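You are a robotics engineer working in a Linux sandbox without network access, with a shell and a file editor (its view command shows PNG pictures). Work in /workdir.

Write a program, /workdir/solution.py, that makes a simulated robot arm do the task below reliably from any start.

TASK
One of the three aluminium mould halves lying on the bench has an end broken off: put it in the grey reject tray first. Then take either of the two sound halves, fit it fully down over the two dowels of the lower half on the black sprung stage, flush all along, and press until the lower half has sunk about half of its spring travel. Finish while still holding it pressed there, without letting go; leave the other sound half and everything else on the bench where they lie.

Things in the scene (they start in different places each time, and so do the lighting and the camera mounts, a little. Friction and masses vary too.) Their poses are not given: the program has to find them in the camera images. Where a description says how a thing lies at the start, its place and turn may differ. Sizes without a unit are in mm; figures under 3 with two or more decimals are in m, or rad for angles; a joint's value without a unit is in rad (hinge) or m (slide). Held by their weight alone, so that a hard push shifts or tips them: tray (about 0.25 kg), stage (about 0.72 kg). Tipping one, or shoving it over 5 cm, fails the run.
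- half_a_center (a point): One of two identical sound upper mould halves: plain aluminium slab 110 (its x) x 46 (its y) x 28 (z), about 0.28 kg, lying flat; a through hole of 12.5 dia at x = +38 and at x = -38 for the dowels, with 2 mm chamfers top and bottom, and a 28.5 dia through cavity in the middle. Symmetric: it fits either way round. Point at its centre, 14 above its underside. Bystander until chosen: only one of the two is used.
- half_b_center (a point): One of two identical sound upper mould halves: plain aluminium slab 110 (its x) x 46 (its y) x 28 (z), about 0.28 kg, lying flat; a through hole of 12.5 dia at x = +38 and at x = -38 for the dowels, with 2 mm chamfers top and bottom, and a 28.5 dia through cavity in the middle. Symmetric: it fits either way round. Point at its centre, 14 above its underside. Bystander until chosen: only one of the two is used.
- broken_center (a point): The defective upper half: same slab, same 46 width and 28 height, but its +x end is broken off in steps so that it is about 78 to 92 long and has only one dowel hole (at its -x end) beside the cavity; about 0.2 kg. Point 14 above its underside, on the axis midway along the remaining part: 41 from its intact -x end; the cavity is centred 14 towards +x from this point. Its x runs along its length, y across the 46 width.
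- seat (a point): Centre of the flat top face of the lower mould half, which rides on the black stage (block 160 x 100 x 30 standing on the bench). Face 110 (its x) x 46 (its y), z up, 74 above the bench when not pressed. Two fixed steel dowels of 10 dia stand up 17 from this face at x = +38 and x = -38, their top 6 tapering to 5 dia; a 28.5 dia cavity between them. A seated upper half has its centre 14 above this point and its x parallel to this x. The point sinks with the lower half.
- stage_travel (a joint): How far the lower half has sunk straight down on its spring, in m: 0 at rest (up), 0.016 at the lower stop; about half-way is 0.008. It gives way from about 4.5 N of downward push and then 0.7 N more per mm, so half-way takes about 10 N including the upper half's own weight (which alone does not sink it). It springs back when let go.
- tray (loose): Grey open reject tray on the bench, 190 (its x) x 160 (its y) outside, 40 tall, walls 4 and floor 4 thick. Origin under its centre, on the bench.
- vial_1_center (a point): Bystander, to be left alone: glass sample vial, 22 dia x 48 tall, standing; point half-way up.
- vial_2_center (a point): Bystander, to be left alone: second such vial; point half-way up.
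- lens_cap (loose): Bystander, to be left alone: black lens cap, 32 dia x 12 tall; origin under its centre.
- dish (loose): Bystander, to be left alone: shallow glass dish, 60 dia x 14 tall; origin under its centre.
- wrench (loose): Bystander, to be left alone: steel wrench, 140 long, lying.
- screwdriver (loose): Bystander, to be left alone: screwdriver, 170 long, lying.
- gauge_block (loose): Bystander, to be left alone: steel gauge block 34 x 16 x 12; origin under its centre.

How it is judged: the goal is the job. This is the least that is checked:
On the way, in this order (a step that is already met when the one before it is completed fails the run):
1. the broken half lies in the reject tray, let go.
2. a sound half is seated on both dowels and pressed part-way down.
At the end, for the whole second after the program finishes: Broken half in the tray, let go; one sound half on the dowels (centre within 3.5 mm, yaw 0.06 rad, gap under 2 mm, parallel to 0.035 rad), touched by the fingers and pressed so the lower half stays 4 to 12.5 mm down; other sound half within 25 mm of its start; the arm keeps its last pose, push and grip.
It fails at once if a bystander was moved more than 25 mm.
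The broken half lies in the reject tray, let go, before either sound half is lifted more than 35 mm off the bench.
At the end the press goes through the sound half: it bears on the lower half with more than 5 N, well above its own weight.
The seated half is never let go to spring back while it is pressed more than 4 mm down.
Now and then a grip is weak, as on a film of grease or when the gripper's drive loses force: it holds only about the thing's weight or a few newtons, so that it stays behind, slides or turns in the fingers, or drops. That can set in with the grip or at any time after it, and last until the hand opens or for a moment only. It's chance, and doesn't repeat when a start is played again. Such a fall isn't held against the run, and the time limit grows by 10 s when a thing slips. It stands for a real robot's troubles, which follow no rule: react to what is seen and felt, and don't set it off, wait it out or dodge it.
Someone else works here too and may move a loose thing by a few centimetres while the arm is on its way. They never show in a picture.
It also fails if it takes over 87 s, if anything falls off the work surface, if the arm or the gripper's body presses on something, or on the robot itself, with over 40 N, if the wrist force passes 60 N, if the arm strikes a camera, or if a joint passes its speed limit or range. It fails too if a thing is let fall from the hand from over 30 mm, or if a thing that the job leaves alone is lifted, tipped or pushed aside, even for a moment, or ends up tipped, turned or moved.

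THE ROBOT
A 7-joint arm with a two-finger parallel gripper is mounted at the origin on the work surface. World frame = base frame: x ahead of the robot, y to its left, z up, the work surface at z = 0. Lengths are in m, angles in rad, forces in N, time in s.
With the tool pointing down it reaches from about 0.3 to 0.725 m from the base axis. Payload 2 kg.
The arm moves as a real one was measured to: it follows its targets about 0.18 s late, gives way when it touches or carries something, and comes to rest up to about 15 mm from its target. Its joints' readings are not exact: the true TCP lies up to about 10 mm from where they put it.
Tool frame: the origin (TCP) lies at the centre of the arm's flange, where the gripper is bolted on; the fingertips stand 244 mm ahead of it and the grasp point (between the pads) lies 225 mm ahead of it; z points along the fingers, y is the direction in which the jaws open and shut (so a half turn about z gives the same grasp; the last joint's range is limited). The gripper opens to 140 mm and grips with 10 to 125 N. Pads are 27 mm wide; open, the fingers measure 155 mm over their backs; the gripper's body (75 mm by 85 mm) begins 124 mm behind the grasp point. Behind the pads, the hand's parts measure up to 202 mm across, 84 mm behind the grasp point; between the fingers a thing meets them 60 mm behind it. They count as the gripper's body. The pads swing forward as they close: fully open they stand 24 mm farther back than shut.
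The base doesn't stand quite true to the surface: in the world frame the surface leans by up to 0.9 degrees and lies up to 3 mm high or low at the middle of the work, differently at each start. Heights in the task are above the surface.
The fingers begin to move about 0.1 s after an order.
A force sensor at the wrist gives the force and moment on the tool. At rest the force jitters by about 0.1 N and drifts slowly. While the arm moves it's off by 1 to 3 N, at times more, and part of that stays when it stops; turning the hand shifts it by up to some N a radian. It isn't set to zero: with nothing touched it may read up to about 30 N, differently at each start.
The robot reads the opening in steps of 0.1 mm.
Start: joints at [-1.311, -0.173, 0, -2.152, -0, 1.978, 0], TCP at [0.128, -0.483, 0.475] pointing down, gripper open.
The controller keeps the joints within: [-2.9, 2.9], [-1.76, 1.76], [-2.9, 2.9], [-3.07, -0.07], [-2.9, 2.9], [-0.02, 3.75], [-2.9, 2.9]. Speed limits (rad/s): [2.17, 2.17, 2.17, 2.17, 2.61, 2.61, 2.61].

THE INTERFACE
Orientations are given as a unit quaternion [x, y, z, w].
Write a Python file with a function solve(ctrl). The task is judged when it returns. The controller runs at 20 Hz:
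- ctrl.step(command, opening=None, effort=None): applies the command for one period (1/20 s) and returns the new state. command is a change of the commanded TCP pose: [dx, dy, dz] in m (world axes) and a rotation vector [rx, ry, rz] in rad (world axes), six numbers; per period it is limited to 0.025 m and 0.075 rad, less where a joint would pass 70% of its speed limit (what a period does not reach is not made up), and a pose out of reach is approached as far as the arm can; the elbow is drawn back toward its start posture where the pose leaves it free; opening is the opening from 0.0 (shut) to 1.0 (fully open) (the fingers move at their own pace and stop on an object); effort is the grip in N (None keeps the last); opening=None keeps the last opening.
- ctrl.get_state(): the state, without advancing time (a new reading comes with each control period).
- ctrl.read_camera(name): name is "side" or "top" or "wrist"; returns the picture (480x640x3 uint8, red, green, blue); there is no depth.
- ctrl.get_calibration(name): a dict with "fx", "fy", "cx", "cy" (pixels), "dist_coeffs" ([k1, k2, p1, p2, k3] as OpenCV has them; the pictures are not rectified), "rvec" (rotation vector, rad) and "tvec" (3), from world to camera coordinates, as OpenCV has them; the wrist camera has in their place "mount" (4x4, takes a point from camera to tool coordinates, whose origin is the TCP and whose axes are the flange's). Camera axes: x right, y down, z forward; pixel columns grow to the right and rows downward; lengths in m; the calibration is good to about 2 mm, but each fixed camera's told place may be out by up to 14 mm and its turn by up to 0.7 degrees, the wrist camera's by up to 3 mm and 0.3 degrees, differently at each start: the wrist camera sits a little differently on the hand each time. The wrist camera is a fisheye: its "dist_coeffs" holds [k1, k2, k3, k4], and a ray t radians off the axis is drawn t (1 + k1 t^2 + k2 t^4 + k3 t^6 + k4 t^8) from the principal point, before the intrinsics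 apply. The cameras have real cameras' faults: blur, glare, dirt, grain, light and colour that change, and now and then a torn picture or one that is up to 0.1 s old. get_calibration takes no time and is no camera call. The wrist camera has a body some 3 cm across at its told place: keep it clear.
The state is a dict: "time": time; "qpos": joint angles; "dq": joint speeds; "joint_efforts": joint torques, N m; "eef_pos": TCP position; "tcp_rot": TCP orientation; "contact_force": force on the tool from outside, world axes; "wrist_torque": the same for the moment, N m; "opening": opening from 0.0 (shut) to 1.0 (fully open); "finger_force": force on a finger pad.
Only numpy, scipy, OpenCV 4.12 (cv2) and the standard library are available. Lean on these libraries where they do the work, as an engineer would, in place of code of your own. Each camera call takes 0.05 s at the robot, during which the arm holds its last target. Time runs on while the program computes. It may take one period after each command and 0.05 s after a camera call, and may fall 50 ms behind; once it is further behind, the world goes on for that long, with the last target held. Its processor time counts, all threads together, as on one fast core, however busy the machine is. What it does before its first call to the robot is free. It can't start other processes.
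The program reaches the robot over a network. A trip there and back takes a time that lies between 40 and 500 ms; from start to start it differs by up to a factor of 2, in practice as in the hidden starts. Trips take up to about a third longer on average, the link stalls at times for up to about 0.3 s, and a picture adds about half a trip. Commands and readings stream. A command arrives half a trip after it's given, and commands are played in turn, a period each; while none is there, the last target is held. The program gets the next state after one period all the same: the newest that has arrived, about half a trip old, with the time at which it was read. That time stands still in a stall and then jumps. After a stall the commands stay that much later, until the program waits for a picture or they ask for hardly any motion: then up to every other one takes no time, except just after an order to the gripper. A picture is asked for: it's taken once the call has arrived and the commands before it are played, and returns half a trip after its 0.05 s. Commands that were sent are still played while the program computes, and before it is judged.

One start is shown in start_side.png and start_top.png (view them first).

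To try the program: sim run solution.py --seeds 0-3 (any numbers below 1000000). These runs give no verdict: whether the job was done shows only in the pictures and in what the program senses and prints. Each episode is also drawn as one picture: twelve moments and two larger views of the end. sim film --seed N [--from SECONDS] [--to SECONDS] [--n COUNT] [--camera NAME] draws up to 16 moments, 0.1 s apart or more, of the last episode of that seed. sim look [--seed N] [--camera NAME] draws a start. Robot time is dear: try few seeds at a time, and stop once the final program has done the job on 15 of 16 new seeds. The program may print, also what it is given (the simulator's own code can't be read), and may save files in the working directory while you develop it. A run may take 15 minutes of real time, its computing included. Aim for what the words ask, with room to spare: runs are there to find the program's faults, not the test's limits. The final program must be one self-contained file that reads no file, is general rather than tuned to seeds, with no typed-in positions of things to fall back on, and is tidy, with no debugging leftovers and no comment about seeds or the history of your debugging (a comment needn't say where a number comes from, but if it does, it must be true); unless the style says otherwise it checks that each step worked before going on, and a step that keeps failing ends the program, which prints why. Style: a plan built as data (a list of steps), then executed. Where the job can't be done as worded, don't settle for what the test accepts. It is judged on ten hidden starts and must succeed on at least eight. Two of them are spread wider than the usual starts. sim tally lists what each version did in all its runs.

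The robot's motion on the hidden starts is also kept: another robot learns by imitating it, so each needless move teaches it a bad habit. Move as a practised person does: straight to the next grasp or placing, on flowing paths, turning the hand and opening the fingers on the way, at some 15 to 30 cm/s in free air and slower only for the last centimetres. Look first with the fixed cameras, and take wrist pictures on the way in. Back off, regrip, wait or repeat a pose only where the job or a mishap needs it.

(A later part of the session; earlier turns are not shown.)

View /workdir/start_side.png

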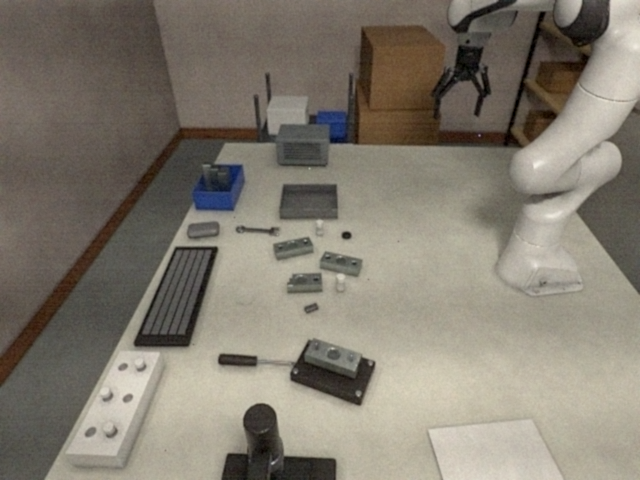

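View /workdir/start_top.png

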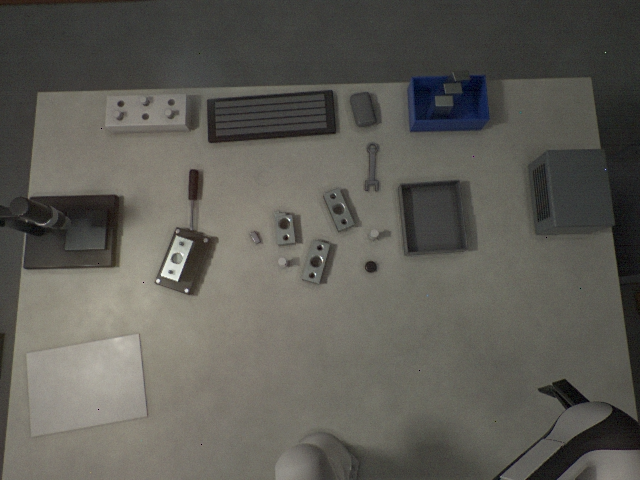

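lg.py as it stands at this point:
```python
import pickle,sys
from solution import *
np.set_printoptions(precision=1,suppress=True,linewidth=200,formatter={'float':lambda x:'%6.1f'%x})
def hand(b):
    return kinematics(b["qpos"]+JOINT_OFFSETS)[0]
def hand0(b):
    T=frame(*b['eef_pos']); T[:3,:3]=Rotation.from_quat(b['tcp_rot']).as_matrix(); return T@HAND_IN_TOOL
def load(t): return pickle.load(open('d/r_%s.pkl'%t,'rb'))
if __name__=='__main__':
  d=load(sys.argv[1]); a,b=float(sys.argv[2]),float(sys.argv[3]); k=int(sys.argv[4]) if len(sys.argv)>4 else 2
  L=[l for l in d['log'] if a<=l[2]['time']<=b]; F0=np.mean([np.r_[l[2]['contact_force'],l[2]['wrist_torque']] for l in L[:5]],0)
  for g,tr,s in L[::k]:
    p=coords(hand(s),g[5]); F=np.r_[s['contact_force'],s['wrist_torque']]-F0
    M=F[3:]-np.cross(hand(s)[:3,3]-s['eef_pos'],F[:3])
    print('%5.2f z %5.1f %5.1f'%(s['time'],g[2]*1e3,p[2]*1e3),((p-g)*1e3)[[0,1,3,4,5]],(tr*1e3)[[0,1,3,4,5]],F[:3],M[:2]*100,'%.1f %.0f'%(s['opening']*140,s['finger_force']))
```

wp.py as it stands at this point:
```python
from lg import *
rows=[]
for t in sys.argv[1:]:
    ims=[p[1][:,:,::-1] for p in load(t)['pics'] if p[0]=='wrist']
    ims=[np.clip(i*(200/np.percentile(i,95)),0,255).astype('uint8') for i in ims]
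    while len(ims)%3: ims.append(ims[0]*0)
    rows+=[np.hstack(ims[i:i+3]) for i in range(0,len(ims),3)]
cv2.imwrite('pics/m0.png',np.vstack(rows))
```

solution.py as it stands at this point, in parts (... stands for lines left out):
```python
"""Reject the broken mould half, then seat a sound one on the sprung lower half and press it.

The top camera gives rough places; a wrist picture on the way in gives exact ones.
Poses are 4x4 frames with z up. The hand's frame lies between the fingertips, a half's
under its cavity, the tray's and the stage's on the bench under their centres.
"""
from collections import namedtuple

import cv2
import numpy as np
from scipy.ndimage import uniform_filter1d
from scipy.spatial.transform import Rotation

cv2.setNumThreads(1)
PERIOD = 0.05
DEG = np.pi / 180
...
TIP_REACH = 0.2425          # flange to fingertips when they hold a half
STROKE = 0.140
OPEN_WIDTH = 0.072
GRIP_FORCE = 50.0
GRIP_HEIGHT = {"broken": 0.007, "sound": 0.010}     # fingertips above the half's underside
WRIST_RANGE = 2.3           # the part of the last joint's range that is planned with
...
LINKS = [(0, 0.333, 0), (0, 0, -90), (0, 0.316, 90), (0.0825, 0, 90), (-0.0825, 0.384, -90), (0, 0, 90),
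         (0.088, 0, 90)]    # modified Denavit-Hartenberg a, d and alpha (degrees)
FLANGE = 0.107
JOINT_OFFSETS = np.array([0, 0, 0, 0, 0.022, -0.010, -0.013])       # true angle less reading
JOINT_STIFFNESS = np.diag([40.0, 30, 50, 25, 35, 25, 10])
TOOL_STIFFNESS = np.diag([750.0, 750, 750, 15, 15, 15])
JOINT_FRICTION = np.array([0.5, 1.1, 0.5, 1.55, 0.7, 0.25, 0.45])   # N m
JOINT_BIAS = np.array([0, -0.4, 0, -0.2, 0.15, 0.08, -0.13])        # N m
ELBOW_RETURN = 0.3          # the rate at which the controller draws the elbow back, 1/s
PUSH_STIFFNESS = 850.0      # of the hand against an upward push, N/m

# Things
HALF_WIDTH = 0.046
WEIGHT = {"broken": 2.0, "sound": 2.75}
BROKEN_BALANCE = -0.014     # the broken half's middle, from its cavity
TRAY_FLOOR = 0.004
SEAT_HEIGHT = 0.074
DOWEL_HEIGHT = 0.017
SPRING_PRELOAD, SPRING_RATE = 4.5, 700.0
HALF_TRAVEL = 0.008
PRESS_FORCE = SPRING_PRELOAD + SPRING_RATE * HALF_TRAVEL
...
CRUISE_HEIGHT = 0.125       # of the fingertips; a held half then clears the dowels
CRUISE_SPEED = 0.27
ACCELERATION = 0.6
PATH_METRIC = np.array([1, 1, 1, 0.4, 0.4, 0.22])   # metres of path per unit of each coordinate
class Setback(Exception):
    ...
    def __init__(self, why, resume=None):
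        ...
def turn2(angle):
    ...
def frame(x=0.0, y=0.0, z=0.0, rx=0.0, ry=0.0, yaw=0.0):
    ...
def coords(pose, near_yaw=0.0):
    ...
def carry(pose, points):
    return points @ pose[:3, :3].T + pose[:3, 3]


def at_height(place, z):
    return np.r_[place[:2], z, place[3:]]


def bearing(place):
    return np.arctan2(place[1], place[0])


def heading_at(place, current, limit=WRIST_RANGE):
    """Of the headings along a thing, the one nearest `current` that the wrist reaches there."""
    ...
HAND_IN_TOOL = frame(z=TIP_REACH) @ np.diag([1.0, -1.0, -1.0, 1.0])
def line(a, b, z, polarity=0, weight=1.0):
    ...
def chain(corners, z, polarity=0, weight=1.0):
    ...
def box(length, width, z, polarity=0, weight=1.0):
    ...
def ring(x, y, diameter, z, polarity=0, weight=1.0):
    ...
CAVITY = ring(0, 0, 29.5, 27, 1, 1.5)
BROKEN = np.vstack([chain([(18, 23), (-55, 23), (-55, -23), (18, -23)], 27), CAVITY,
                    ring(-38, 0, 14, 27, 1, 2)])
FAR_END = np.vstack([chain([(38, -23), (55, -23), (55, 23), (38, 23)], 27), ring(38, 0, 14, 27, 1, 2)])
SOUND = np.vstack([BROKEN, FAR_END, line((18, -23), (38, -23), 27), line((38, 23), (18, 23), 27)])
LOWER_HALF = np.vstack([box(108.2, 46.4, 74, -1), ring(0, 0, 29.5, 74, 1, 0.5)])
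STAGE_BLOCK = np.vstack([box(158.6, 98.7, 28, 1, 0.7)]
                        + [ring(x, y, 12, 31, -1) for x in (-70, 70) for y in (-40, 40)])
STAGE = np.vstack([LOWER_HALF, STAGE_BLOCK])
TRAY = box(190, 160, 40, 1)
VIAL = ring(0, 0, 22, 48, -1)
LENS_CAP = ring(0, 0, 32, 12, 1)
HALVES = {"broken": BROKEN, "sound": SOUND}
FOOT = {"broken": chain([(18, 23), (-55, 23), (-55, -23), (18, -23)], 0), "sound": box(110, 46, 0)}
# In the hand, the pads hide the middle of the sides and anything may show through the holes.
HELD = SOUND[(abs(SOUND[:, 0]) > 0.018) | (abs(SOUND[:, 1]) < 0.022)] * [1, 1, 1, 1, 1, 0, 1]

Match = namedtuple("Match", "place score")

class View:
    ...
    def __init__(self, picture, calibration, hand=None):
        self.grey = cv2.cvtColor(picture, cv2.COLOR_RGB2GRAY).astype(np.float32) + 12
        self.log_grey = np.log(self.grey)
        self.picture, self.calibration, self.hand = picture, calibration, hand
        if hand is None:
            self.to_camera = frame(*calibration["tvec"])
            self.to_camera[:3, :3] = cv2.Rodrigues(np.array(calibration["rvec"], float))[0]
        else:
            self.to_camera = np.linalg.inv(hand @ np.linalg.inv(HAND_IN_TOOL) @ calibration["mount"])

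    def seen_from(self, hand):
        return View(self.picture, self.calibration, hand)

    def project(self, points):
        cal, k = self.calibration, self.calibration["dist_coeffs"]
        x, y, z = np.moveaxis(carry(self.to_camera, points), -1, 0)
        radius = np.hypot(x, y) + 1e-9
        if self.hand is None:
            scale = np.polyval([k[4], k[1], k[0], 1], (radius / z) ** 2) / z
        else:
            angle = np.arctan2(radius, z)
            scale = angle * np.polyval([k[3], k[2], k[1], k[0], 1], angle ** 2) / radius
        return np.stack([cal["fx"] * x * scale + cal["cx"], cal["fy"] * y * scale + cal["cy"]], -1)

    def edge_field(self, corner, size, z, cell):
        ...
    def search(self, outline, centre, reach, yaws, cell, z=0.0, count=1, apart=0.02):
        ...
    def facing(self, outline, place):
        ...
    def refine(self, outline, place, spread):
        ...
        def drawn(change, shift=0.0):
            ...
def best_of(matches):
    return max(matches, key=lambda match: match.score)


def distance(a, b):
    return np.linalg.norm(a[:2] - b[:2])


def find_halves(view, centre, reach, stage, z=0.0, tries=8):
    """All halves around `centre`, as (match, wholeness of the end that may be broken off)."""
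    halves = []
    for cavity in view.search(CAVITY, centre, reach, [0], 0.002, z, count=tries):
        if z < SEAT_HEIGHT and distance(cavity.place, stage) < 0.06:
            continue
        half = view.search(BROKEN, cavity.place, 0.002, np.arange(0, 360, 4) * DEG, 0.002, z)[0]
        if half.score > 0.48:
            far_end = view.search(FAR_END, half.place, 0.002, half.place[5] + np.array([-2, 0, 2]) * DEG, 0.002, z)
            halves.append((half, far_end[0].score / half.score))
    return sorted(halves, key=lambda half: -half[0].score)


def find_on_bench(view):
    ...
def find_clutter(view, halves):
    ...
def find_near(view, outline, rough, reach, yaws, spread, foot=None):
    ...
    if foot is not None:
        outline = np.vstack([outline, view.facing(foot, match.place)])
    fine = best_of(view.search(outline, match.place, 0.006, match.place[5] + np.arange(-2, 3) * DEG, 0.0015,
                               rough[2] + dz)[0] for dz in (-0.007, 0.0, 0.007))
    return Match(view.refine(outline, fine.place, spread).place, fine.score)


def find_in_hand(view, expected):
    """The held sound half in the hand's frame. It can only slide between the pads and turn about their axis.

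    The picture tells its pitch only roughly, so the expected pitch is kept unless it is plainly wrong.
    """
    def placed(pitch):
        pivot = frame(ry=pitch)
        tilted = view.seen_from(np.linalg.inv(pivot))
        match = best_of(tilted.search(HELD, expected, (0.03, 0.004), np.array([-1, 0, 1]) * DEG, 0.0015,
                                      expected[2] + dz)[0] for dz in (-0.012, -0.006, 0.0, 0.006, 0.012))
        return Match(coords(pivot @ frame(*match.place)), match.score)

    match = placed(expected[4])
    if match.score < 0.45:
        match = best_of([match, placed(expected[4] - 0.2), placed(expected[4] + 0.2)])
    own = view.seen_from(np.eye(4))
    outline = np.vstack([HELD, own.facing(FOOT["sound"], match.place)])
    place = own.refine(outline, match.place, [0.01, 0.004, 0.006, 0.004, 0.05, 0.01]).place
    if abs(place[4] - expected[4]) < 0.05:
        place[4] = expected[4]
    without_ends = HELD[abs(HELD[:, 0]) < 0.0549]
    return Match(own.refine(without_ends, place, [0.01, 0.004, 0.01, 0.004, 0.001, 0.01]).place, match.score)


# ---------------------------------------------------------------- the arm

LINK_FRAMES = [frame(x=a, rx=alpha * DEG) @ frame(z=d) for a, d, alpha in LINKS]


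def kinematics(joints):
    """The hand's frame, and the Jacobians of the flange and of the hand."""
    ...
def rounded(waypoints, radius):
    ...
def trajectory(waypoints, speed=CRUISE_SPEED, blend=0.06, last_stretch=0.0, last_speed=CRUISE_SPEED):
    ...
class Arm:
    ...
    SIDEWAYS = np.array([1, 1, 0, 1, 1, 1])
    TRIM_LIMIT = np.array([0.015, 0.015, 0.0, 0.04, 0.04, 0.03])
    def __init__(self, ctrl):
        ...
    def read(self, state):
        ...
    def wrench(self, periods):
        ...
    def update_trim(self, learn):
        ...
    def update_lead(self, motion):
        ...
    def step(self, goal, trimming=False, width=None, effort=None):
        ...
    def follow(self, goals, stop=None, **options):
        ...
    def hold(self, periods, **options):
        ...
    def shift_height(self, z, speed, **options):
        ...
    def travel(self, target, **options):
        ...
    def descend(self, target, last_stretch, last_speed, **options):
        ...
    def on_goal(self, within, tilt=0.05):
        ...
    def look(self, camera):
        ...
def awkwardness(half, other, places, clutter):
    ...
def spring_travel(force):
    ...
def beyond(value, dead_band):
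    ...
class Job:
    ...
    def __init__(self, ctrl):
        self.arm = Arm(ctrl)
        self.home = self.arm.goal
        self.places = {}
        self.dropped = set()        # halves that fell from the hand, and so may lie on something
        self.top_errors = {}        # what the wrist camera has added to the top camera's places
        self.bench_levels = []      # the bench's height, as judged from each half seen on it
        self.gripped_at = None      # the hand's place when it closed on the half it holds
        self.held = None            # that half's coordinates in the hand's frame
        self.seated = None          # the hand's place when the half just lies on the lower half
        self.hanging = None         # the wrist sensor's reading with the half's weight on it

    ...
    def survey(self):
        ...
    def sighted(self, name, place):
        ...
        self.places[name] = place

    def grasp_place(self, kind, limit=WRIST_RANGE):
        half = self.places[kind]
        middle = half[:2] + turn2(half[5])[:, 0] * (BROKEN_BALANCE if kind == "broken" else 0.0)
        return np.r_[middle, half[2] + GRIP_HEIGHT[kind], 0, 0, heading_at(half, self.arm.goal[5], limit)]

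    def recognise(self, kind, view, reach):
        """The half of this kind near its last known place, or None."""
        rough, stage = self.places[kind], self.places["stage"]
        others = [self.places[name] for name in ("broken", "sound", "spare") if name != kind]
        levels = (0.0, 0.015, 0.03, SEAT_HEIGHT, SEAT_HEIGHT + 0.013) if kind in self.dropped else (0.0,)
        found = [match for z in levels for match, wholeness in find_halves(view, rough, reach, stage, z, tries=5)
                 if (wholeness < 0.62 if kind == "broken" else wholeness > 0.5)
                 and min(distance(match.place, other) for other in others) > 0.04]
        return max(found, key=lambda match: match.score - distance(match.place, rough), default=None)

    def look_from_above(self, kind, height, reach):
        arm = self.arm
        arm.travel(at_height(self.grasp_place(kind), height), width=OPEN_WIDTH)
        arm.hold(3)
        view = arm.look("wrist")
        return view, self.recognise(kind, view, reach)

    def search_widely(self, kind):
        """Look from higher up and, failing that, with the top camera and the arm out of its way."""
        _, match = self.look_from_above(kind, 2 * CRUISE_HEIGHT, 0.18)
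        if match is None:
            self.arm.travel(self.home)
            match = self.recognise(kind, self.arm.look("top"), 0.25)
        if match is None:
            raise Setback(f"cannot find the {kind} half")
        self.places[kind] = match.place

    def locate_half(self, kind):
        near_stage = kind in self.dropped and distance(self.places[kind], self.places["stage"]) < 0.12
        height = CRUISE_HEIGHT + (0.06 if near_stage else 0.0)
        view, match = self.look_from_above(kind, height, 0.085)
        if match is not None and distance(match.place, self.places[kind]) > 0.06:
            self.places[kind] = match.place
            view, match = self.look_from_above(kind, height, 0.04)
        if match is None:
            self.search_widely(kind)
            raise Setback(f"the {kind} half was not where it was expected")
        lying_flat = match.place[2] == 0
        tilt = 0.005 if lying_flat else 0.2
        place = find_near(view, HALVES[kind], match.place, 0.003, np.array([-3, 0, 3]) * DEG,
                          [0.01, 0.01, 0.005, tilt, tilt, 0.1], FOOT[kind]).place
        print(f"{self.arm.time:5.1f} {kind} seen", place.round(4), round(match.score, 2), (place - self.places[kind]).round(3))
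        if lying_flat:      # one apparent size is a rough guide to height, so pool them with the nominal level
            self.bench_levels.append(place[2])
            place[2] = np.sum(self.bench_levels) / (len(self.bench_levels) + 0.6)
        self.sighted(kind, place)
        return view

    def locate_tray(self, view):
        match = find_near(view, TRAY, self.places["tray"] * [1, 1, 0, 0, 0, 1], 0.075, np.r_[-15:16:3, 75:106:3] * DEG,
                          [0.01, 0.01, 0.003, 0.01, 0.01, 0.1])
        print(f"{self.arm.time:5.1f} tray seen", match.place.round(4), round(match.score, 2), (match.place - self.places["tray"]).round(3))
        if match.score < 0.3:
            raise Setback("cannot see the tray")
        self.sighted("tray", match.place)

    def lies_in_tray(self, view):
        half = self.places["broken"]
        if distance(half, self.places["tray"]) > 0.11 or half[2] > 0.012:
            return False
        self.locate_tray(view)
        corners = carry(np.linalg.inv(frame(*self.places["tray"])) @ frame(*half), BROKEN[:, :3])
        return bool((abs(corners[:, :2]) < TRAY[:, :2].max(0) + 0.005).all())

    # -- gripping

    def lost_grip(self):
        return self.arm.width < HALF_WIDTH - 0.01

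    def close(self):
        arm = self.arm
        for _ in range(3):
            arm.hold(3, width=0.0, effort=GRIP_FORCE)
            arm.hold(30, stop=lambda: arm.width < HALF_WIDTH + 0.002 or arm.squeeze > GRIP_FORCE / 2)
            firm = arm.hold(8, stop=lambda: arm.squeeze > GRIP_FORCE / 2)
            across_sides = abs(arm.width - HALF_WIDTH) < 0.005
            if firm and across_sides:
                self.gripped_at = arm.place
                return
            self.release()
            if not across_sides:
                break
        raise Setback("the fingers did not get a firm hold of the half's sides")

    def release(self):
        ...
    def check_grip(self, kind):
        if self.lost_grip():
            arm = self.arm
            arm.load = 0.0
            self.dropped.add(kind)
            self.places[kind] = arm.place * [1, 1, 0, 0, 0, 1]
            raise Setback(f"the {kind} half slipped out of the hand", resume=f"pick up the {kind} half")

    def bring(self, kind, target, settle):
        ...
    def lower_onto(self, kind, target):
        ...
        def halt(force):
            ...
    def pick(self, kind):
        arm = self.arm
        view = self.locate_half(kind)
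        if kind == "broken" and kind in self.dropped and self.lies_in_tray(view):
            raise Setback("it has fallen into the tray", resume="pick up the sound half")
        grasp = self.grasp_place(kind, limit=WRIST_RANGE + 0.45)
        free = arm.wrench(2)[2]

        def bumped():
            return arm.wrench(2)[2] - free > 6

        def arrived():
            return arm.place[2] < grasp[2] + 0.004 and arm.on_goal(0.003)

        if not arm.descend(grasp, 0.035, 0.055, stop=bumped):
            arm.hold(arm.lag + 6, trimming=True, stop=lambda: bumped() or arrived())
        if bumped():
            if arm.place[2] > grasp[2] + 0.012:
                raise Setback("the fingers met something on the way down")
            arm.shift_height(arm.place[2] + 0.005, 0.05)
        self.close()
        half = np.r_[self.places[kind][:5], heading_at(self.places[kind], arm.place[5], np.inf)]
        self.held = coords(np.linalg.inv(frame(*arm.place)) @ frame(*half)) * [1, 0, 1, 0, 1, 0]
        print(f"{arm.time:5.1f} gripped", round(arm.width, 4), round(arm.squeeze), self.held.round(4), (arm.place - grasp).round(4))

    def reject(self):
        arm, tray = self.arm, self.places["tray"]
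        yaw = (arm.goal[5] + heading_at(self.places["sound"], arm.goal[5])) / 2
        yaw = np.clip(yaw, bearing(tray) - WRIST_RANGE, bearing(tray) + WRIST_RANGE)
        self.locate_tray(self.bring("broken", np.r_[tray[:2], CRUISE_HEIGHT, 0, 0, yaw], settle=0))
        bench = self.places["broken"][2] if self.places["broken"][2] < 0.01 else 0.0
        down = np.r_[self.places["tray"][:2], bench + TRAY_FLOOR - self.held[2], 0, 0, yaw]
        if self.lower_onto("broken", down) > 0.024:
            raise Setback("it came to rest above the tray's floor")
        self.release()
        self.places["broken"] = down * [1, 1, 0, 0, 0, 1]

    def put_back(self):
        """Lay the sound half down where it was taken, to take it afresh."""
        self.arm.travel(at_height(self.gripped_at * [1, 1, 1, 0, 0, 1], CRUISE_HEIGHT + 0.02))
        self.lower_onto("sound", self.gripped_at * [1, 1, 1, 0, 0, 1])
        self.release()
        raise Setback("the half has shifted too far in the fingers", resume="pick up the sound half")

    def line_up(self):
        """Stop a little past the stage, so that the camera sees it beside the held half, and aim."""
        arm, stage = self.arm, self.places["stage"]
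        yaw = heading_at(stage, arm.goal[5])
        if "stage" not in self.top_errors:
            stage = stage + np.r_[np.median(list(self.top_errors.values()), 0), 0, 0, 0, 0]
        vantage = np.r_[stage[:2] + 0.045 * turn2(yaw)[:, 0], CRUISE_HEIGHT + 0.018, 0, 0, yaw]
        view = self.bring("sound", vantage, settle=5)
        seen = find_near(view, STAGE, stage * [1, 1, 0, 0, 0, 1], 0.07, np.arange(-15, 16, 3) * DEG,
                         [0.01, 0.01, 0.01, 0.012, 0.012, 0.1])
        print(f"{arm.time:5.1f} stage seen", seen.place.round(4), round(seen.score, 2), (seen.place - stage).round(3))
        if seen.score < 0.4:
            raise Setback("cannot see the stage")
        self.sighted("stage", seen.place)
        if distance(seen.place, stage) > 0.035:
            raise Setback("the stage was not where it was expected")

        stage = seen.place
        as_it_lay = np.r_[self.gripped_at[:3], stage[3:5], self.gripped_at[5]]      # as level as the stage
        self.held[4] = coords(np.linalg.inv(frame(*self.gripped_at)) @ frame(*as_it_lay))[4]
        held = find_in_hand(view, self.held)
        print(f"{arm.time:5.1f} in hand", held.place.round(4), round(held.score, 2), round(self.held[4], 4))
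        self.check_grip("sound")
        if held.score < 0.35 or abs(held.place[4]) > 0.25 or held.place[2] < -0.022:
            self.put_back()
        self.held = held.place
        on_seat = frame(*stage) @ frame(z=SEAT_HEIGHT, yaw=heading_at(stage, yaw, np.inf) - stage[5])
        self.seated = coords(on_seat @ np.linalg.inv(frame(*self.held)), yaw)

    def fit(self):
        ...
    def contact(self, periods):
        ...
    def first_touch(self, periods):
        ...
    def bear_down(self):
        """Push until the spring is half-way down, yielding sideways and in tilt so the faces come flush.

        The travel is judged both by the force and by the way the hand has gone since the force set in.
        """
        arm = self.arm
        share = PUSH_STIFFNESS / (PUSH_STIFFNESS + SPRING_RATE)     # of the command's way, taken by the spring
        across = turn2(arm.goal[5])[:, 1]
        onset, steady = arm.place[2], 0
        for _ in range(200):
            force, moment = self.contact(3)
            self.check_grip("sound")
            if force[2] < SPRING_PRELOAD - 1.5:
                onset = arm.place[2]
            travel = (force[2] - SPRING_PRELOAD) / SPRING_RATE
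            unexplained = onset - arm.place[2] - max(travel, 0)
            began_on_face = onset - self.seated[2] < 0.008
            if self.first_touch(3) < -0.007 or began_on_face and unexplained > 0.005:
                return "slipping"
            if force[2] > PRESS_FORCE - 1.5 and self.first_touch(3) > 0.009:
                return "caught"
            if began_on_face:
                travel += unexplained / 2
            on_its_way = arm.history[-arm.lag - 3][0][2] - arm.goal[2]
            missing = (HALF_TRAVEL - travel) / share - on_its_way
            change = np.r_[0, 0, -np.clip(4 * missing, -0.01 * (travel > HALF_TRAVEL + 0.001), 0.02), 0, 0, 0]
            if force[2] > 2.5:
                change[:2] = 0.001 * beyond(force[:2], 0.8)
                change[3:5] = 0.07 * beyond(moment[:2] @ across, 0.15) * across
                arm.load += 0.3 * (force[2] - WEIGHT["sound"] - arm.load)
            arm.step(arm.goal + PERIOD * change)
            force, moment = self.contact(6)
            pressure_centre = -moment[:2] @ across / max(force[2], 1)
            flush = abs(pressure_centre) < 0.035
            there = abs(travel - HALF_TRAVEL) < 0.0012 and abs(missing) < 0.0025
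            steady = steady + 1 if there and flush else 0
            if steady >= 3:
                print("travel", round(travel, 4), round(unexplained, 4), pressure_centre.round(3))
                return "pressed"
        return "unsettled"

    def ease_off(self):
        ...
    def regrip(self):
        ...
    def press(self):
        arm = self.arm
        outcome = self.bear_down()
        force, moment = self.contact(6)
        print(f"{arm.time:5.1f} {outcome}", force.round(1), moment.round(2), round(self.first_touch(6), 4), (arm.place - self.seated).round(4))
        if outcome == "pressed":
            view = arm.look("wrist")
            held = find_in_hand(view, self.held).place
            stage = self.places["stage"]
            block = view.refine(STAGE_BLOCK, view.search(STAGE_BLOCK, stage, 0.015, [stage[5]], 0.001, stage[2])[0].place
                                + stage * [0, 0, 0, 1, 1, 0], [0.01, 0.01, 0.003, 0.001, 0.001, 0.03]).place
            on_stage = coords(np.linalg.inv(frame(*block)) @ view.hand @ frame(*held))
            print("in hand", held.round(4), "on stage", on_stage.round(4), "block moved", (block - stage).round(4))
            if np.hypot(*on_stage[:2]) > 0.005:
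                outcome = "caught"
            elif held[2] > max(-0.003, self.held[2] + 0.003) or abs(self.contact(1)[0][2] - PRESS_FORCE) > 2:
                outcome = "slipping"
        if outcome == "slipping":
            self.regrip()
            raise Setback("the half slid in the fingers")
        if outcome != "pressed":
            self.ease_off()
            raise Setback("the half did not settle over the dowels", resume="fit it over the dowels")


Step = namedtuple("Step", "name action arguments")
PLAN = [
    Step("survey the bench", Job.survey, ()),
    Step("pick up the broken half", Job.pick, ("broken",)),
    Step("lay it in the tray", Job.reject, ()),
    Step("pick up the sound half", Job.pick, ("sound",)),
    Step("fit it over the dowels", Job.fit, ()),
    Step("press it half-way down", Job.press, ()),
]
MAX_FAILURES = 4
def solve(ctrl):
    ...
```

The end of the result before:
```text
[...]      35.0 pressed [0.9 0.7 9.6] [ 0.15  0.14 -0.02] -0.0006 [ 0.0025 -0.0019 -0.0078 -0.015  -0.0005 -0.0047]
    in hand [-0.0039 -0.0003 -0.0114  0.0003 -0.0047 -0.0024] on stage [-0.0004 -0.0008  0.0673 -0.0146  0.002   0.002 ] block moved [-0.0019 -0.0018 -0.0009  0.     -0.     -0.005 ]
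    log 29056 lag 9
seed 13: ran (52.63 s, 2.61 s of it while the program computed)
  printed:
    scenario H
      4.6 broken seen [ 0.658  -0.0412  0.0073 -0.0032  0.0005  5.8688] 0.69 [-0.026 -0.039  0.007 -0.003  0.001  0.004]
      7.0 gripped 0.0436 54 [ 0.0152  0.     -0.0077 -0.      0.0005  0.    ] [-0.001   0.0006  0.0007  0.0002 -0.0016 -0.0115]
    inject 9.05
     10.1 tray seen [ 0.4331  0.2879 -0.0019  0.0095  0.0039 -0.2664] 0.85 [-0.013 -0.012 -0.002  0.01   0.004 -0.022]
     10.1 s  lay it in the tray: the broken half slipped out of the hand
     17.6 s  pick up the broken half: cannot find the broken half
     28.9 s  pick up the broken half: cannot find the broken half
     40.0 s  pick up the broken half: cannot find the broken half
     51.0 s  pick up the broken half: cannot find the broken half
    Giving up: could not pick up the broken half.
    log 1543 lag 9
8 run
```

```bash
cd /workdir; cat > wp.py <<'E'
from lg import *
ims=[]
for a in sys.argv[1:]:
    t,idx=a.split(':'); P=load(t)['pics']; print([(i,p[0],round(p[2]['time'],1)) for i,p in enumerate(P)])
    ims+=[P[int(i)][1][:,:,::-1] for i in idx.split(',')]
ims=[np.clip(i*(200/np.percentile(i,95)),0,255).astype('uint8') for i in ims]
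while len(ims)%3: ims.append(ims[0]*0)
cv2.imwrite('pics/m0.png',np.vstack([np.hstack(ims[i:i+3]) for i in range(0,len(ims),3)]))
E
python3 wp.py 11450:4,5,6,7,8,9 1543:3,4,5 53322:2,3,4; sim tally | tail -12
```

View /workdir/pics/m0.png

```text
[(0, 'top', 0.2), (1, 'wrist', 4.5), (2, 'wrist', 9.7), (3, 'wrist', 14.4), (4, 'wrist', 20.3), (5, 'wrist', 22.2), (6, 'top', 25.9), (7, 'wrist', 30.0), (8, 'wrist', 35.8), (9, 'wrist', 41.3)]
[(0, 'top', 0.3), (1, 'wrist', 4.6), (2, 'wrist', 10.1), (3, 'wrist', 11.1), (4, 'wrist', 13.0), (5, 'top', 17.6), (6, 'wrist', 22.4), (7, 'wrist', 24.4), (8, 'top', 28.9), (9, 'wrist', 33.5), (10, 'wrist', 35.4), (11, 'top', 40.0), (12, 'wrist', 44.6), (13, 'wrist', 46.5), (14, 'top', 51.0)]
[(0, 'top', 0.3), (1, 'wrist', 4.5), (2, 'wrist', 10.8), (3, 'wrist', 12.8), (4, 'wrist', 15.2), (5, 'wrist', 20.0), (6, 'wrist', 25.5), (7, 'wrist', 31.2), (8, 'wrist', 38.5)]
version 1, cap.py: 2 runs, on seeds 0-1; peak wrist force 0 N, highest fall 0 mm, largest shift of a thing to be left alone 0 mm
version 2, cap.py: 10 runs, on seeds 2-11; peak wrist force 0 N, highest fall 0 mm, largest shift of a thing to be left alone 0 mm
version 3, probe.py: 2 runs, on seeds 0-1; peak wrist force 2 N, highest fall 0 mm, largest shift of a thing to be left alone 0 mm
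version 4, dev.py: 4 runs, on seeds 2-5; peak wrist force 0 N, highest fall 0 mm, largest shift of a thing to be left alone 0 mm
version 5, dev.py: 2 runs, on seeds 2-3; peak wrist force 11 N, highest fall 0 mm, largest shift of a thing to be left alone 0 mm
version 6, dev.py: 3 runs, on seeds 1-2,5; peak wrist force 2 N, highest fall 0 mm, largest shift of a thing to be left alone 0 mm
version 7, dev.py: 2 runs, on seeds 2-3; peak wrist force 11 N, highest fall 0 mm, largest shift of a thing to be left alone 0 mm
version 8, dev.py: 4 runs, on seeds 2-5; peak wrist force 10 N, highest fall 0 mm, largest shift of a thing to be left alone 0 mm
version 9, dev.py: 8 runs, on seeds 6-13; peak wrist force 11 N, highest fall 0 mm, largest shift of a thing to be left alone 0 mm
version 10, dev.py: 8 runs, on seeds 6-13; peak wrist force 11 N, highest fall 79 mm, largest shift of a thing to be left alone 37 mm
The program as it stands hasn't run.
```

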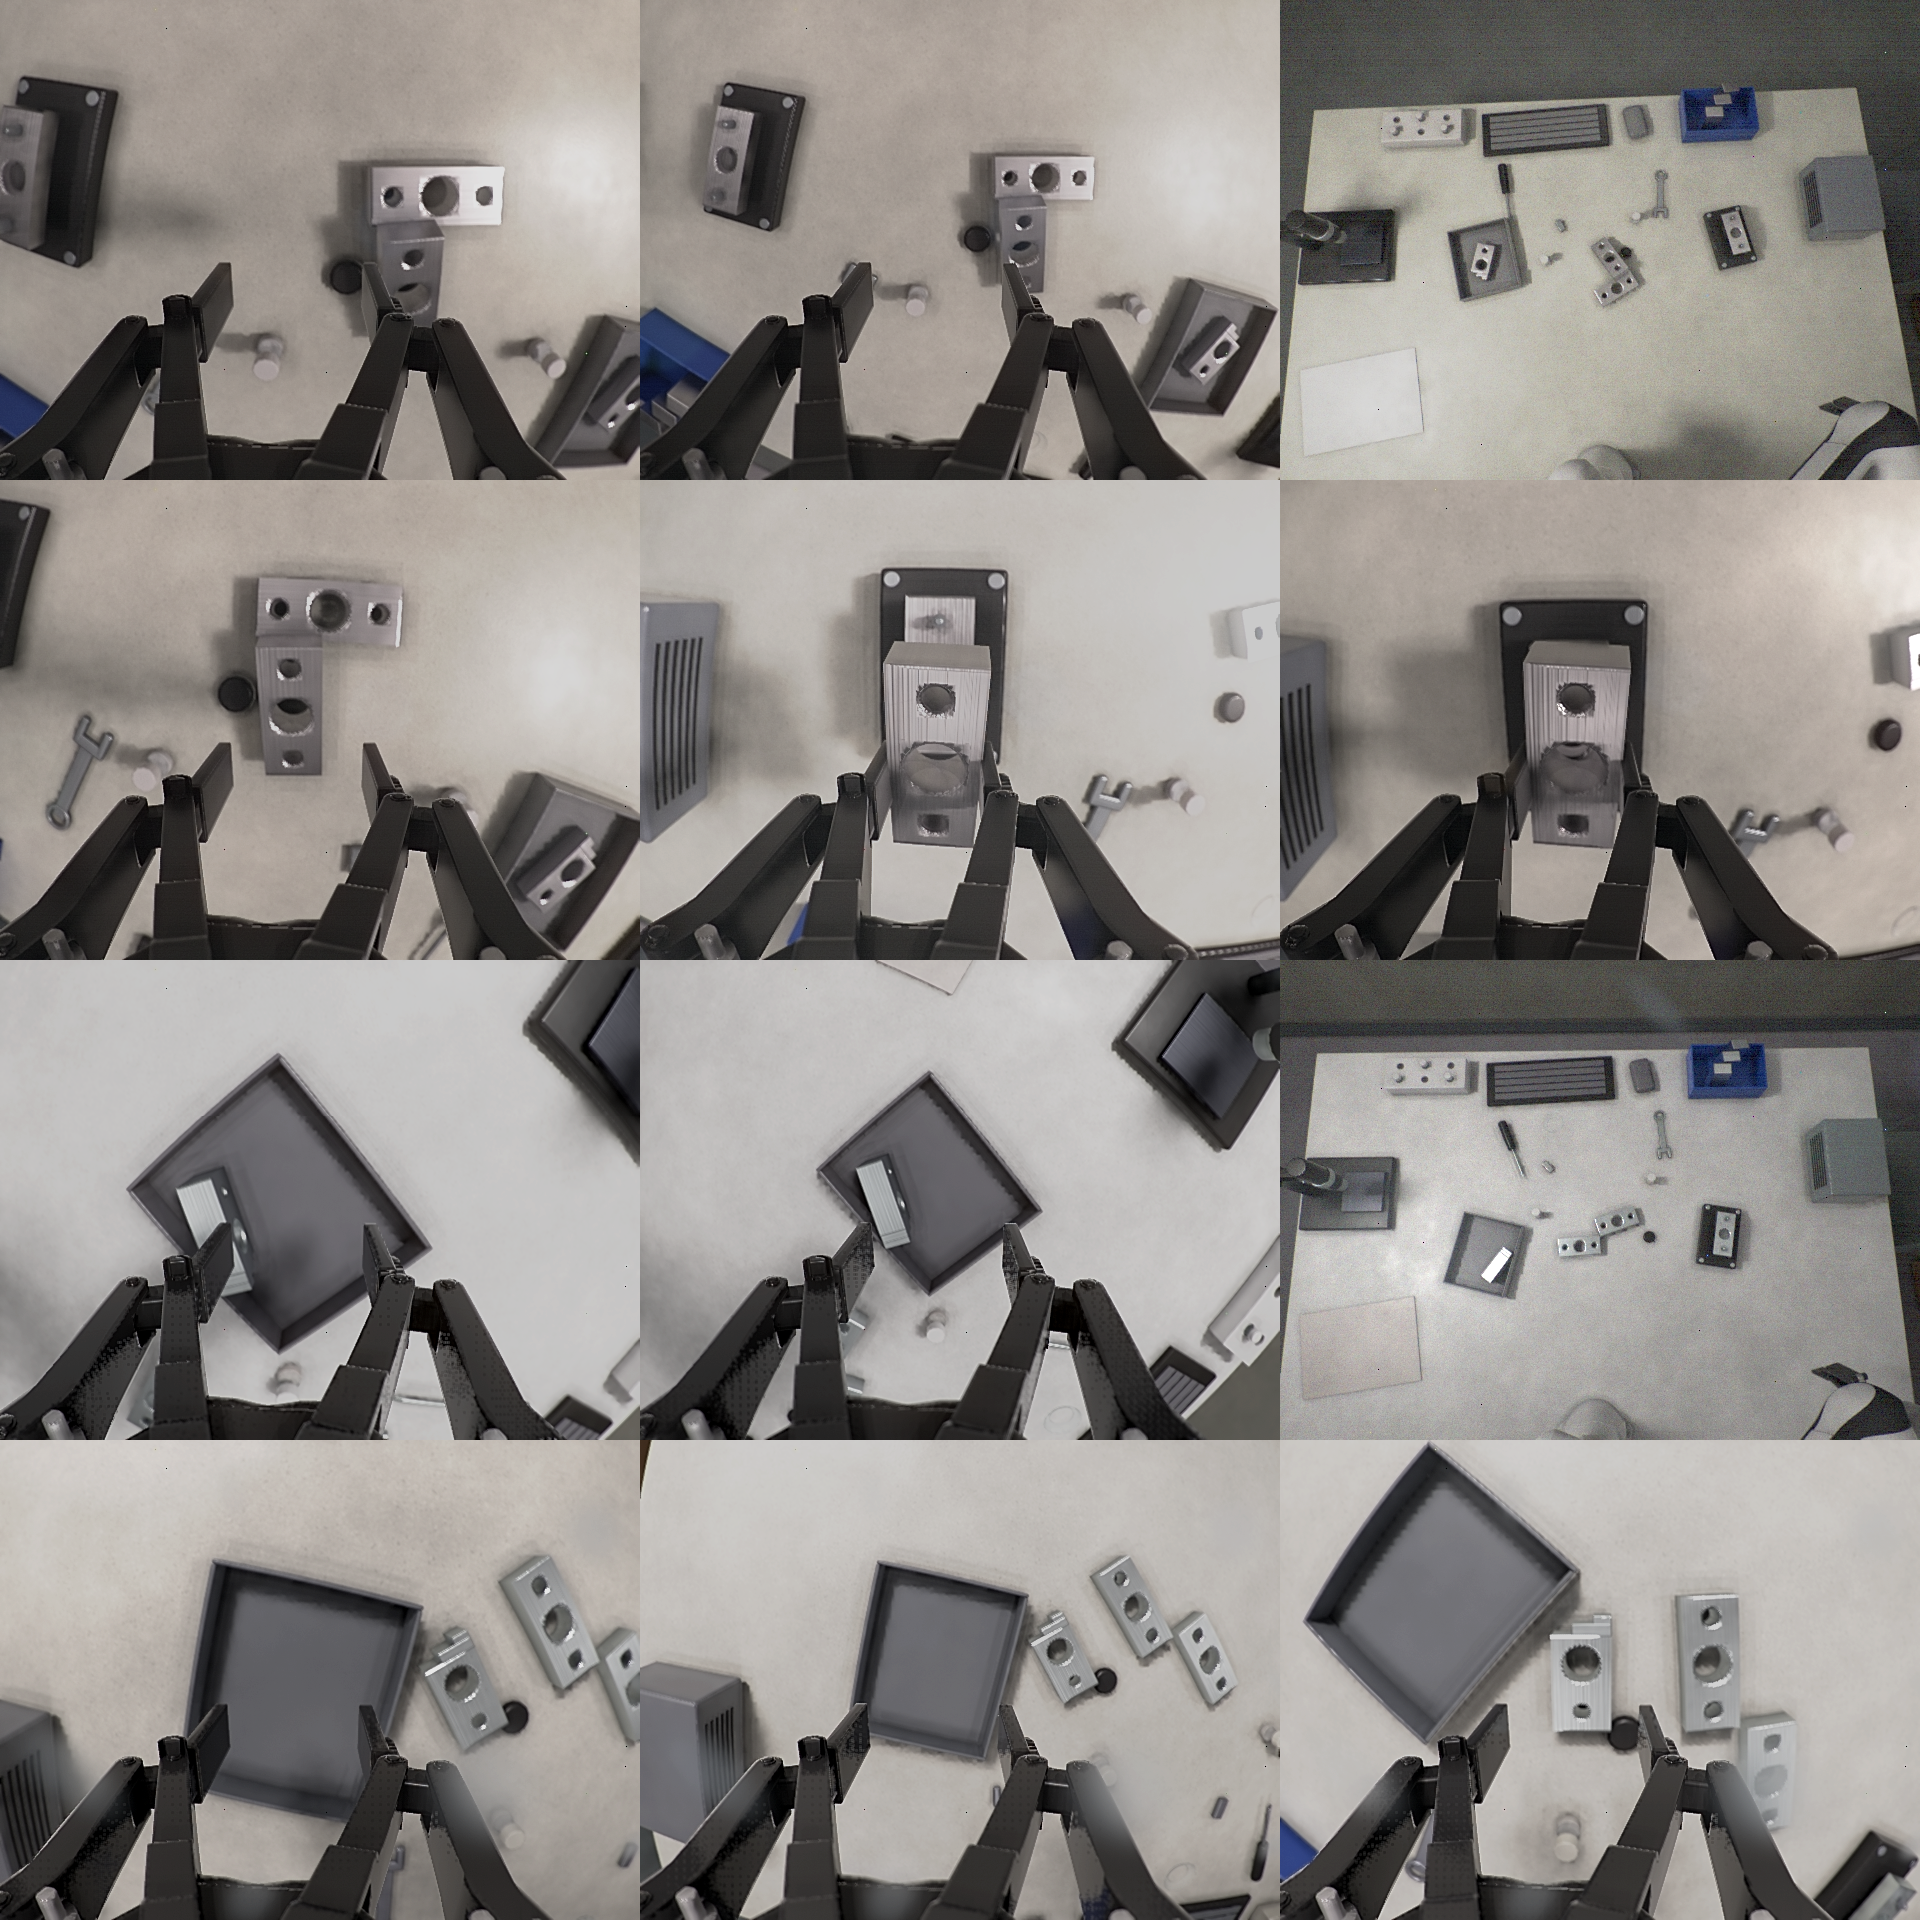

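```bash
cd /workdir; mkdir -p inj; cp d/r_*.pkl inj/; python3 - <<'E'
s=open('solution.py').read()
def rep(a,b):
    global s
    assert a in s,a
    s=s.replace(a,b)
def between(a,b,new):
    global s
    i=s.index(a); j=s.index(b,i); s=s[:i]+new+s[j:]
rep('from collections import namedtuple\n','import copy\nfrom collections import namedtuple\n')
rep('HALF_WIDTH = 0.046\n','HALF_WIDTH, HALF_HEIGHT = 0.046, 0.028\n')
rep('''HALVES = {''','''ON_ITS_SIDE = chain([(20, 14), (-55, 14), (-55, -14), (20, -14)], 45)
HALVES = {''')
rep('self.picture, self.calibration, self.hand = picture, calibration, hand','self.calibration, self.hand = calibration, hand')
between('    def seen_from','    def project','''    def relative_to(self, pose):
        """The same view, with places reckoned in another frame."""
        view = copy.copy(self)
        view.to_camera = self.to_camera @ pose
        return view

''')
rep('''def find_halves(view, centre, reach, stage, z=0.0, tries=8):''','''def find_halves(view, centre, reach, stage, z=0.0, tries=8, least=0.48):''')
rep('if half.score > 0.48:','if half.score > least:')
between('def find_in_hand','# ---------------------------------------------------------------- the arm','''def find_pitched(view, outline, rough, reach, pitches, heights):
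    """The best placing of a half that may be tipped along its length. The first pitch is favoured."""
    matches = []
    for pitch in pitches:
        pivot = frame(*rough[:3], yaw=rough[5]) @ frame(z=HALF_HEIGHT) @ frame(ry=pitch) @ frame(z=-HALF_HEIGHT)
        tipped = view.relative_to(pivot)
        match = best_of(tipped.search(outline, (0, 0), reach, np.array([-1.5, 0, 1.5]) * DEG, 0.0015, dz)[0]
                        for dz in heights)
        matches.append(Match(coords(pivot @ frame(*match.place), rough[5]), match.score - 0.03 * bool(matches)))
    return best_of(matches)


def find_in_hand(view, expected):
    """The held sound half in the hand's frame. It can only slide between the pads and turn about their axis.

    The picture tells its pitch only roughly, so the expected pitch is kept unless it is plainly wrong.
    """
    view = view.relative_to(view.hand)
    pitches = expected[4] + np.array([0, -0.15, 0.15, -0.3, 0.3])
    match = find_pitched(view, HELD, expected, (0.024, 0.003), pitches, (-0.012, -0.006, 0.0, 0.006))
    outline = np.vstack([HELD, view.facing(FOOT["sound"], match.place)])
    place = view.refine(outline, match.place, [0.01, 0.004, 0.006, 0.004, 0.05, 0.01]).place
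    if abs(place[4] - expected[4]) < 0.06:
        place[4] = expected[4]
    without_ends = HELD[abs(HELD[:, 0]) < 0.0549]
    return Match(view.refine(without_ends, place, [0.01, 0.004, 0.01, 0.004, 0.001, 0.01]).place, match.score)


''')
rep('''        self.gripped_at = None ''','''        self.on_side = False        # whether the half to be gripped has fallen on its side
        self.vacated = None         # the hand's place when it first took the sound half from the bench
        self.gripped_at = None ''')
rep('''        return np.r_[middle, half[2] + GRIP_HEIGHT[kind], 0, 0, heading_at(half, self.arm.goal[5], limit)]''',
'''        return np.r_[middle, half[2] + GRIP_HEIGHT[kind], half[3:5], heading_at(half, self.arm.goal[5], limit)]''')
between('    def recognise','    def locate_tray','''    def recognise(self, kind, view, reach):
        """The half of this kind near its last known place, or None."""
        rough, stage = self.places[kind], self.places["stage"]
        others = [self.places[name] for name in ("broken", "sound", "spare") if name != kind]
        fallen = kind in self.dropped
        levels = (0.0, 0.015, 0.03, SEAT_HEIGHT, SEAT_HEIGHT + 0.013) if fallen else (0.0,)

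        def apart(match):
            return min(distance(match.place, other) for other in others) > 0.04

        found = [match for z in levels
                 for match, wholeness in find_halves(view, rough, reach, stage, z, 5, 0.43 if fallen else 0.48)
                 if apart(match) and (wholeness < 0.62 if kind == "broken" else wholeness > 0.5 or fallen)
                 and (z < SEAT_HEIGHT or distance(match.place, stage) < 0.07 and match.score > 0.6)]
        self.on_side = fallen and kind == "broken" and not found
        if self.on_side:
            found = [match for match in view.search(ON_ITS_SIDE, rough, reach, np.arange(0, 360, 4) * DEG, 0.003)
                     if match.score > 0.6 and apart(match)]
        return max(found, key=lambda match: match.score - distance(match.place, rough), default=None)

    def look_from_above(self, kind, height, reach):
        arm = self.arm
        arm.travel(at_height(levelled(self.grasp_place(kind)), height), width=OPEN_WIDTH)
        arm.hold(3)
        view = arm.look("wrist")
        return view, self.recognise(kind, view, reach)

    def search_widely(self, kind):
        """Look from higher up and, failing that, with the top camera and the arm out of its way."""
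        _, match = self.look_from_above(kind, 2 * CRUISE_HEIGHT, 0.18)
        if match is None:
            self.arm.travel(self.home)
            match = self.recognise(kind, self.arm.look("top"), 0.25)
        if match is None:
            raise Setback(f"cannot find the {kind} half")
        self.places[kind] = match.place

    def measure_half(self, kind, view, rough):
        outline = HALVES[kind]
        if self.on_side:
            return view.refine(ON_ITS_SIDE, rough, [0.003, 0.01, 0.001, 0.001, 0.001, 0.1]).place
        if kind in self.dropped:
            tipped = find_pitched(view, outline, rough, 0.012, (0, -0.15, 0.15, -0.3, 0.3, -0.45, 0.45),
                                  np.arange(-0.014, 0.022, 0.007))
            tipped = view.refine(outline, tipped.place, [0.01, 0.01, 0.005, 0.1, 0.1, 0.1]).place
            if np.hypot(*tipped[3:5]) > 0.12:
                return tipped
            if tipped[2] > 0.016:
                return levelled(tipped)
        place = find_near(view, outline, at_height(rough, 0.0), 0.006, np.array([-3, 0, 3]) * DEG,
                          [0.01, 0.01, 0.005, 0.005, 0.005, 0.1], FOOT[kind]).place
        # One apparent size is a rough guide to height, so they are pooled with the bench's nominal level.
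        self.bench_levels.append(place[2])
        return at_height(levelled(place), self.bench_level())

    def bench_level(self):
        return np.sum(self.bench_levels) / (len(self.bench_levels) + 0.6)

    def locate_half(self, kind):
        fallen = kind in self.dropped
        height = CRUISE_HEIGHT + (0.06 if fallen and distance(self.places[kind], self.places["stage"]) < 0.15 else 0)
        view, match = self.look_from_above(kind, height, 0.14 if fallen else 0.085)
        if match is not None and distance(match.place, self.places[kind]) > 0.06:
            self.places[kind] = match.place
            view, match = self.look_from_above(kind, height, 0.04)
        if match is None:
            self.search_widely(kind)
            raise Setback(f"the {kind} half was not where it was expected")
        place = self.measure_half(kind, view, match.place)
        print(f"{self.arm.time:5.1f} {kind} seen", place.round(4), round(match.score, 2), (place - self.places[kind]).round(3))
        self.sighted(kind, place)
        return view

''')
rep('''def bearing(place):''','''def levelled(place):
    return place * [1, 1, 1, 0, 0, 1]


def on_bench(place):
    return place * [1, 1, 0, 0, 0, 1]


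def bearing(place):''')
rep('self.places["tray"] * [1, 1, 0, 0, 0, 1]','on_bench(self.places["tray"])')
rep('arm.place * [1, 1, 0, 0, 0, 1]','on_bench(arm.place)')
rep('down * [1, 1, 0, 0, 0, 1]','on_bench(down)')
rep('stage * [1, 1, 0, 0, 0, 1]','on_bench(stage)')
rep('''half[2] > 0.012:
            return False''','''half[2] > 0.016 or half[3:5].any():
            return False''')
rep('''        corners = carry(np.linalg.inv(frame(*self.places["tray"])) @ frame(*half), BROKEN[:, :3])
        return bool((abs(corners[:, :2]) < TRAY[:, :2].max(0) + 0.005).all())''','''        outline = ON_ITS_SIDE if self.on_side else BROKEN
        edge = carry(np.linalg.inv(frame(*self.places["tray"])) @ frame(*half), outline[:, :3])
        return (abs(edge[:, :2]) < TRAY[:, :2].max(0) + 0.005).all()''')
rep('''    def lost_grip(self):
        return self.arm.width < HALF_WIDTH - 0.01
''','''    def grip_width(self):
        return HALF_HEIGHT if self.on_side else HALF_WIDTH

    def lost_grip(self):
        return self.arm.width < self.grip_width() - 0.01
''')
rep('arm.width < HALF_WIDTH + 0.002','arm.width < self.grip_width() + 0.002')
rep('abs(arm.width - HALF_WIDTH) < 0.005','abs(arm.width - self.grip_width()) < 0.005')
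rep('''        bench = self.places["broken"][2] if self.places["broken"][2] < 0.01 else 0.0
        down = np.r_[self.places["tray"][:2], bench + TRAY_FLOOR''','''        down = np.r_[self.places["tray"][:2], self.bench_level() + TRAY_FLOOR''')
rep('''        half = np.r_[self.places[kind][:5]''','''        if kind == "sound" and self.vacated is None:
            self.vacated = levelled(arm.place)
        half = np.r_[self.places[kind][:5]''')
between('        """Lay the sound half down where','        raise Setback("the half has shifted','''        """Lay the sound half down where it was first taken, to take it afresh."""
        self.arm.travel(at_height(self.vacated, CRUISE_HEIGHT + 0.02))
        self.lower_onto("sound", self.vacated)
        self.release()
        self.places["sound"] = on_bench(self.vacated)
''')
between('        as_it_lay = np.r_','        held = find_in_hand','''        if "sound" not in self.dropped:     # it then lay as level as the stage does
            as_it_lay = np.r_[self.gripped_at[:3], stage[3:5], self.gripped_at[5]]
            self.held[4] = coords(np.linalg.inv(frame(*self.gripped_at)) @ frame(*as_it_lay))[4]
''')
rep('''        if "sound" not in self.dropped:     # it then lay as level as the stage does''','''        if not self.places["sound"][3:5].any():     # it lay flat, and so as level as the stage does''')
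rep('travel += unexplained / 2','travel += np.clip(unexplained, -0.002, 0.002) / 2')
rep('if np.hypot(*on_stage[:2]) > 0.005:','if np.hypot(*on_stage[:2]) > 0.004 or on_stage[2] > SEAT_HEIGHT + 0.002 or np.hypot(*on_stage[3:5]) > 0.1:')
open('solution.py','w').write(s)
E
cat > t11.py <<'E'
from lg import *
import time
class J(Job):
    def __init__(s,pl): s.places=dict(pl); s.dropped={'broken','sound'}; s.bench_levels=[]; s.on_side=False
def V(d,i):
    n,im,s,k,pl,held=d['pics'][i]; return View(im,d['cal'][n],hand(s) if n=='wrist' else None),pl,held
L=lambda t:pickle.load(open('inj/r_%s.pkl'%t,'rb'))
for t,kind,idx in (('11450','sound',(4,5,7)),('1543','broken',(3,4,5)),('53322','broken',(2,4)),('40066','sound',(5,)),('67477','broken',(2,))):
    d=L(t)
    for i in idx:
        v,pl,_=V(d,i); j=J(pl); t0=time.time(); m=j.recognise(kind,v,.14)
        print(t,i,None if m is None else (m.place*1e3,round(m.score,2),j.measure_half(kind,v,m.place)*1e3),j.on_side,'%.2f'%(time.time()-t0),
          'side score %.2f'%v.search(ON_ITS_SIDE,pl[kind],.14,np.arange(0,360,4)*DEG,.003)[0].score)
for t in ('11450','40720','67477','53322','42355','40066','29056'):
    d=L(t)
    for i in (-2,-1):
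        v,pl,held=V(d,i); t0=time.time(); m=find_in_hand(v,held); print(t,held*1e3,m.place*1e3,'%.2f %.2f'%(m.score,time.time()-t0))
E
OMP_NUM_THREADS=1 python3 t11.py
```

```text
11450 4 None False 0.43 side score 0.76
11450 5 (array([ 542.2,  -96.5,   15.0,    0.0,    0.0, 3769.9]), 0.49, array([ 546.4,  -95.1,    0.8,    0.0,   -0.0, 3809.6])) False 0.67 side score 0.65
11450 7 (array([ 540.2,  -46.5,    0.0,    0.0,    0.0, 3769.9]), 0.64, array([ 530.9,  -49.6,   18.9, -147.7,  256.3, 3695.9])) False 0.64 side score 0.77
1543 3 (array([ 488.1,  346.1,    0.0,    0.0,    0.0, 2792.5]), 0.75, array([ 490.1,  341.6,    0.2,   -0.0,    0.0, 2883.7])) True 0.72 side score 0.75
1543 4 (array([ 413.1,  238.1,    0.0,    0.0,    0.0, 5654.9]), 0.94, array([ 414.0,  237.7,    0.0,   -0.0,    0.0, 5648.5])) True 0.68 side score 0.94
1543 5 (array([ 425.1,  253.1,    0.0,    0.0,    0.0, 5654.9]), 0.93, array([ 424.6,  252.1,   -0.0,    0.0,   -0.0, 5644.4])) True 0.65 side score 0.93
53322 2 (array([ 467.4, -218.3,    0.0,    0.0,    0.0, 3839.7]), 0.56, array([ 467.2, -220.3,    3.6,   -0.0,    0.0, 3824.2])) False 0.64 side score 0.78
53322 4 (array([ 469.4, -218.3,    0.0,    0.0,    0.0, 3839.7]), 0.7, array([ 467.9, -219.7,    2.6,   -0.0,    0.0, 3832.1])) False 0.65 side score 0.82
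40066 5 (array([ 450.5,  199.3,   74.0,    0.0,    0.0, 5934.1]), 0.86, array([ 448.9,  200.6,   76.3,    0.0,    0.0, 5948.3])) False 0.58 side score 0.89
67477 2 (array([ 613.4,   64.7,    0.0,    0.0,    0.0, 2583.1]), 0.67, array([ 607.0,   69.6,   17.1,    0.0,    0.0, 2578.7])) False 0.64 side score 0.71
11450 [  -2.2    0.0  -17.7    0.0   21.9    0.0] [ -16.8    2.5    6.2    0.6  293.5  -38.8] 0.52 0.12
11450 [  -3.9   -2.4  -20.3    0.4   75.4  -14.7] [  -1.8   -1.6  -24.8    1.7   75.3  -54.4] 0.48 0.13
40720 [   0.9   -0.0  -10.4   -0.0  -11.2   -0.0] [  -0.1    1.0   -7.2   -0.2  -11.1    1.2] 0.67 0.13
40720 [  -0.4    1.0   -6.6   -0.2  -11.1    1.2] [  -2.6    1.2   -5.0    0.3   49.4   -0.1] 0.68 0.13
67477 [  -2.0    0.0  -11.3    0.0  -10.1    0.0] [  -0.7   -0.4  -11.8    0.2  -10.0    8.6] 0.65 0.13
67477 [  -0.7   -0.4  -11.8    0.2  -10.0    8.8] [  -1.0   -0.3  -10.7    0.2  -10.0    7.6] 0.71 0.12
53322 [  -0.7    0.0  -10.7    0.0    0.7   -0.0] [  -0.9   -0.5   -9.5    0.3    0.8   -0.8] 0.59 0.12
53322 [  -0.9   -0.5   -9.4    0.3    0.8   -0.7] [  -0.9   -0.6   -9.8    0.3    0.8   -1.4] 0.68 0.13
42355 [   0.6   -1.2  -12.0    0.6    0.4  -20.2] [  -0.6   -1.8   -5.1    0.5    0.5    1.3] 0.67 0.13
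42355 [   0.6   -1.2  -12.0    0.6    0.4  -20.2] [  -0.9   -1.8   -8.0    0.4    0.5    2.1] 0.69 0.12
40066 [   0.7   -0.0   -9.8   -0.0  -14.3   -0.0] [   4.9    1.3  -22.6    0.2  -14.2    1.8] 0.61 0.13
40066 [   4.4    1.5  -21.6    0.0  -14.2    3.6] [   4.2    1.4  -21.5   -0.0  -14.2   -0.4] 0.73 0.12
29056 [  -1.3    0.0  -10.9   -0.0   -4.9   -0.0] [   0.7   -0.4  -10.1   -0.0   -4.8   -3.9] 0.55 0.13
29056 [   0.8   -0.4  -12.0   -0.1   -4.8   -4.0] [  -3.9   -0.3  -11.3    0.4   -4.7   -2.4] 0.69 0.13
```

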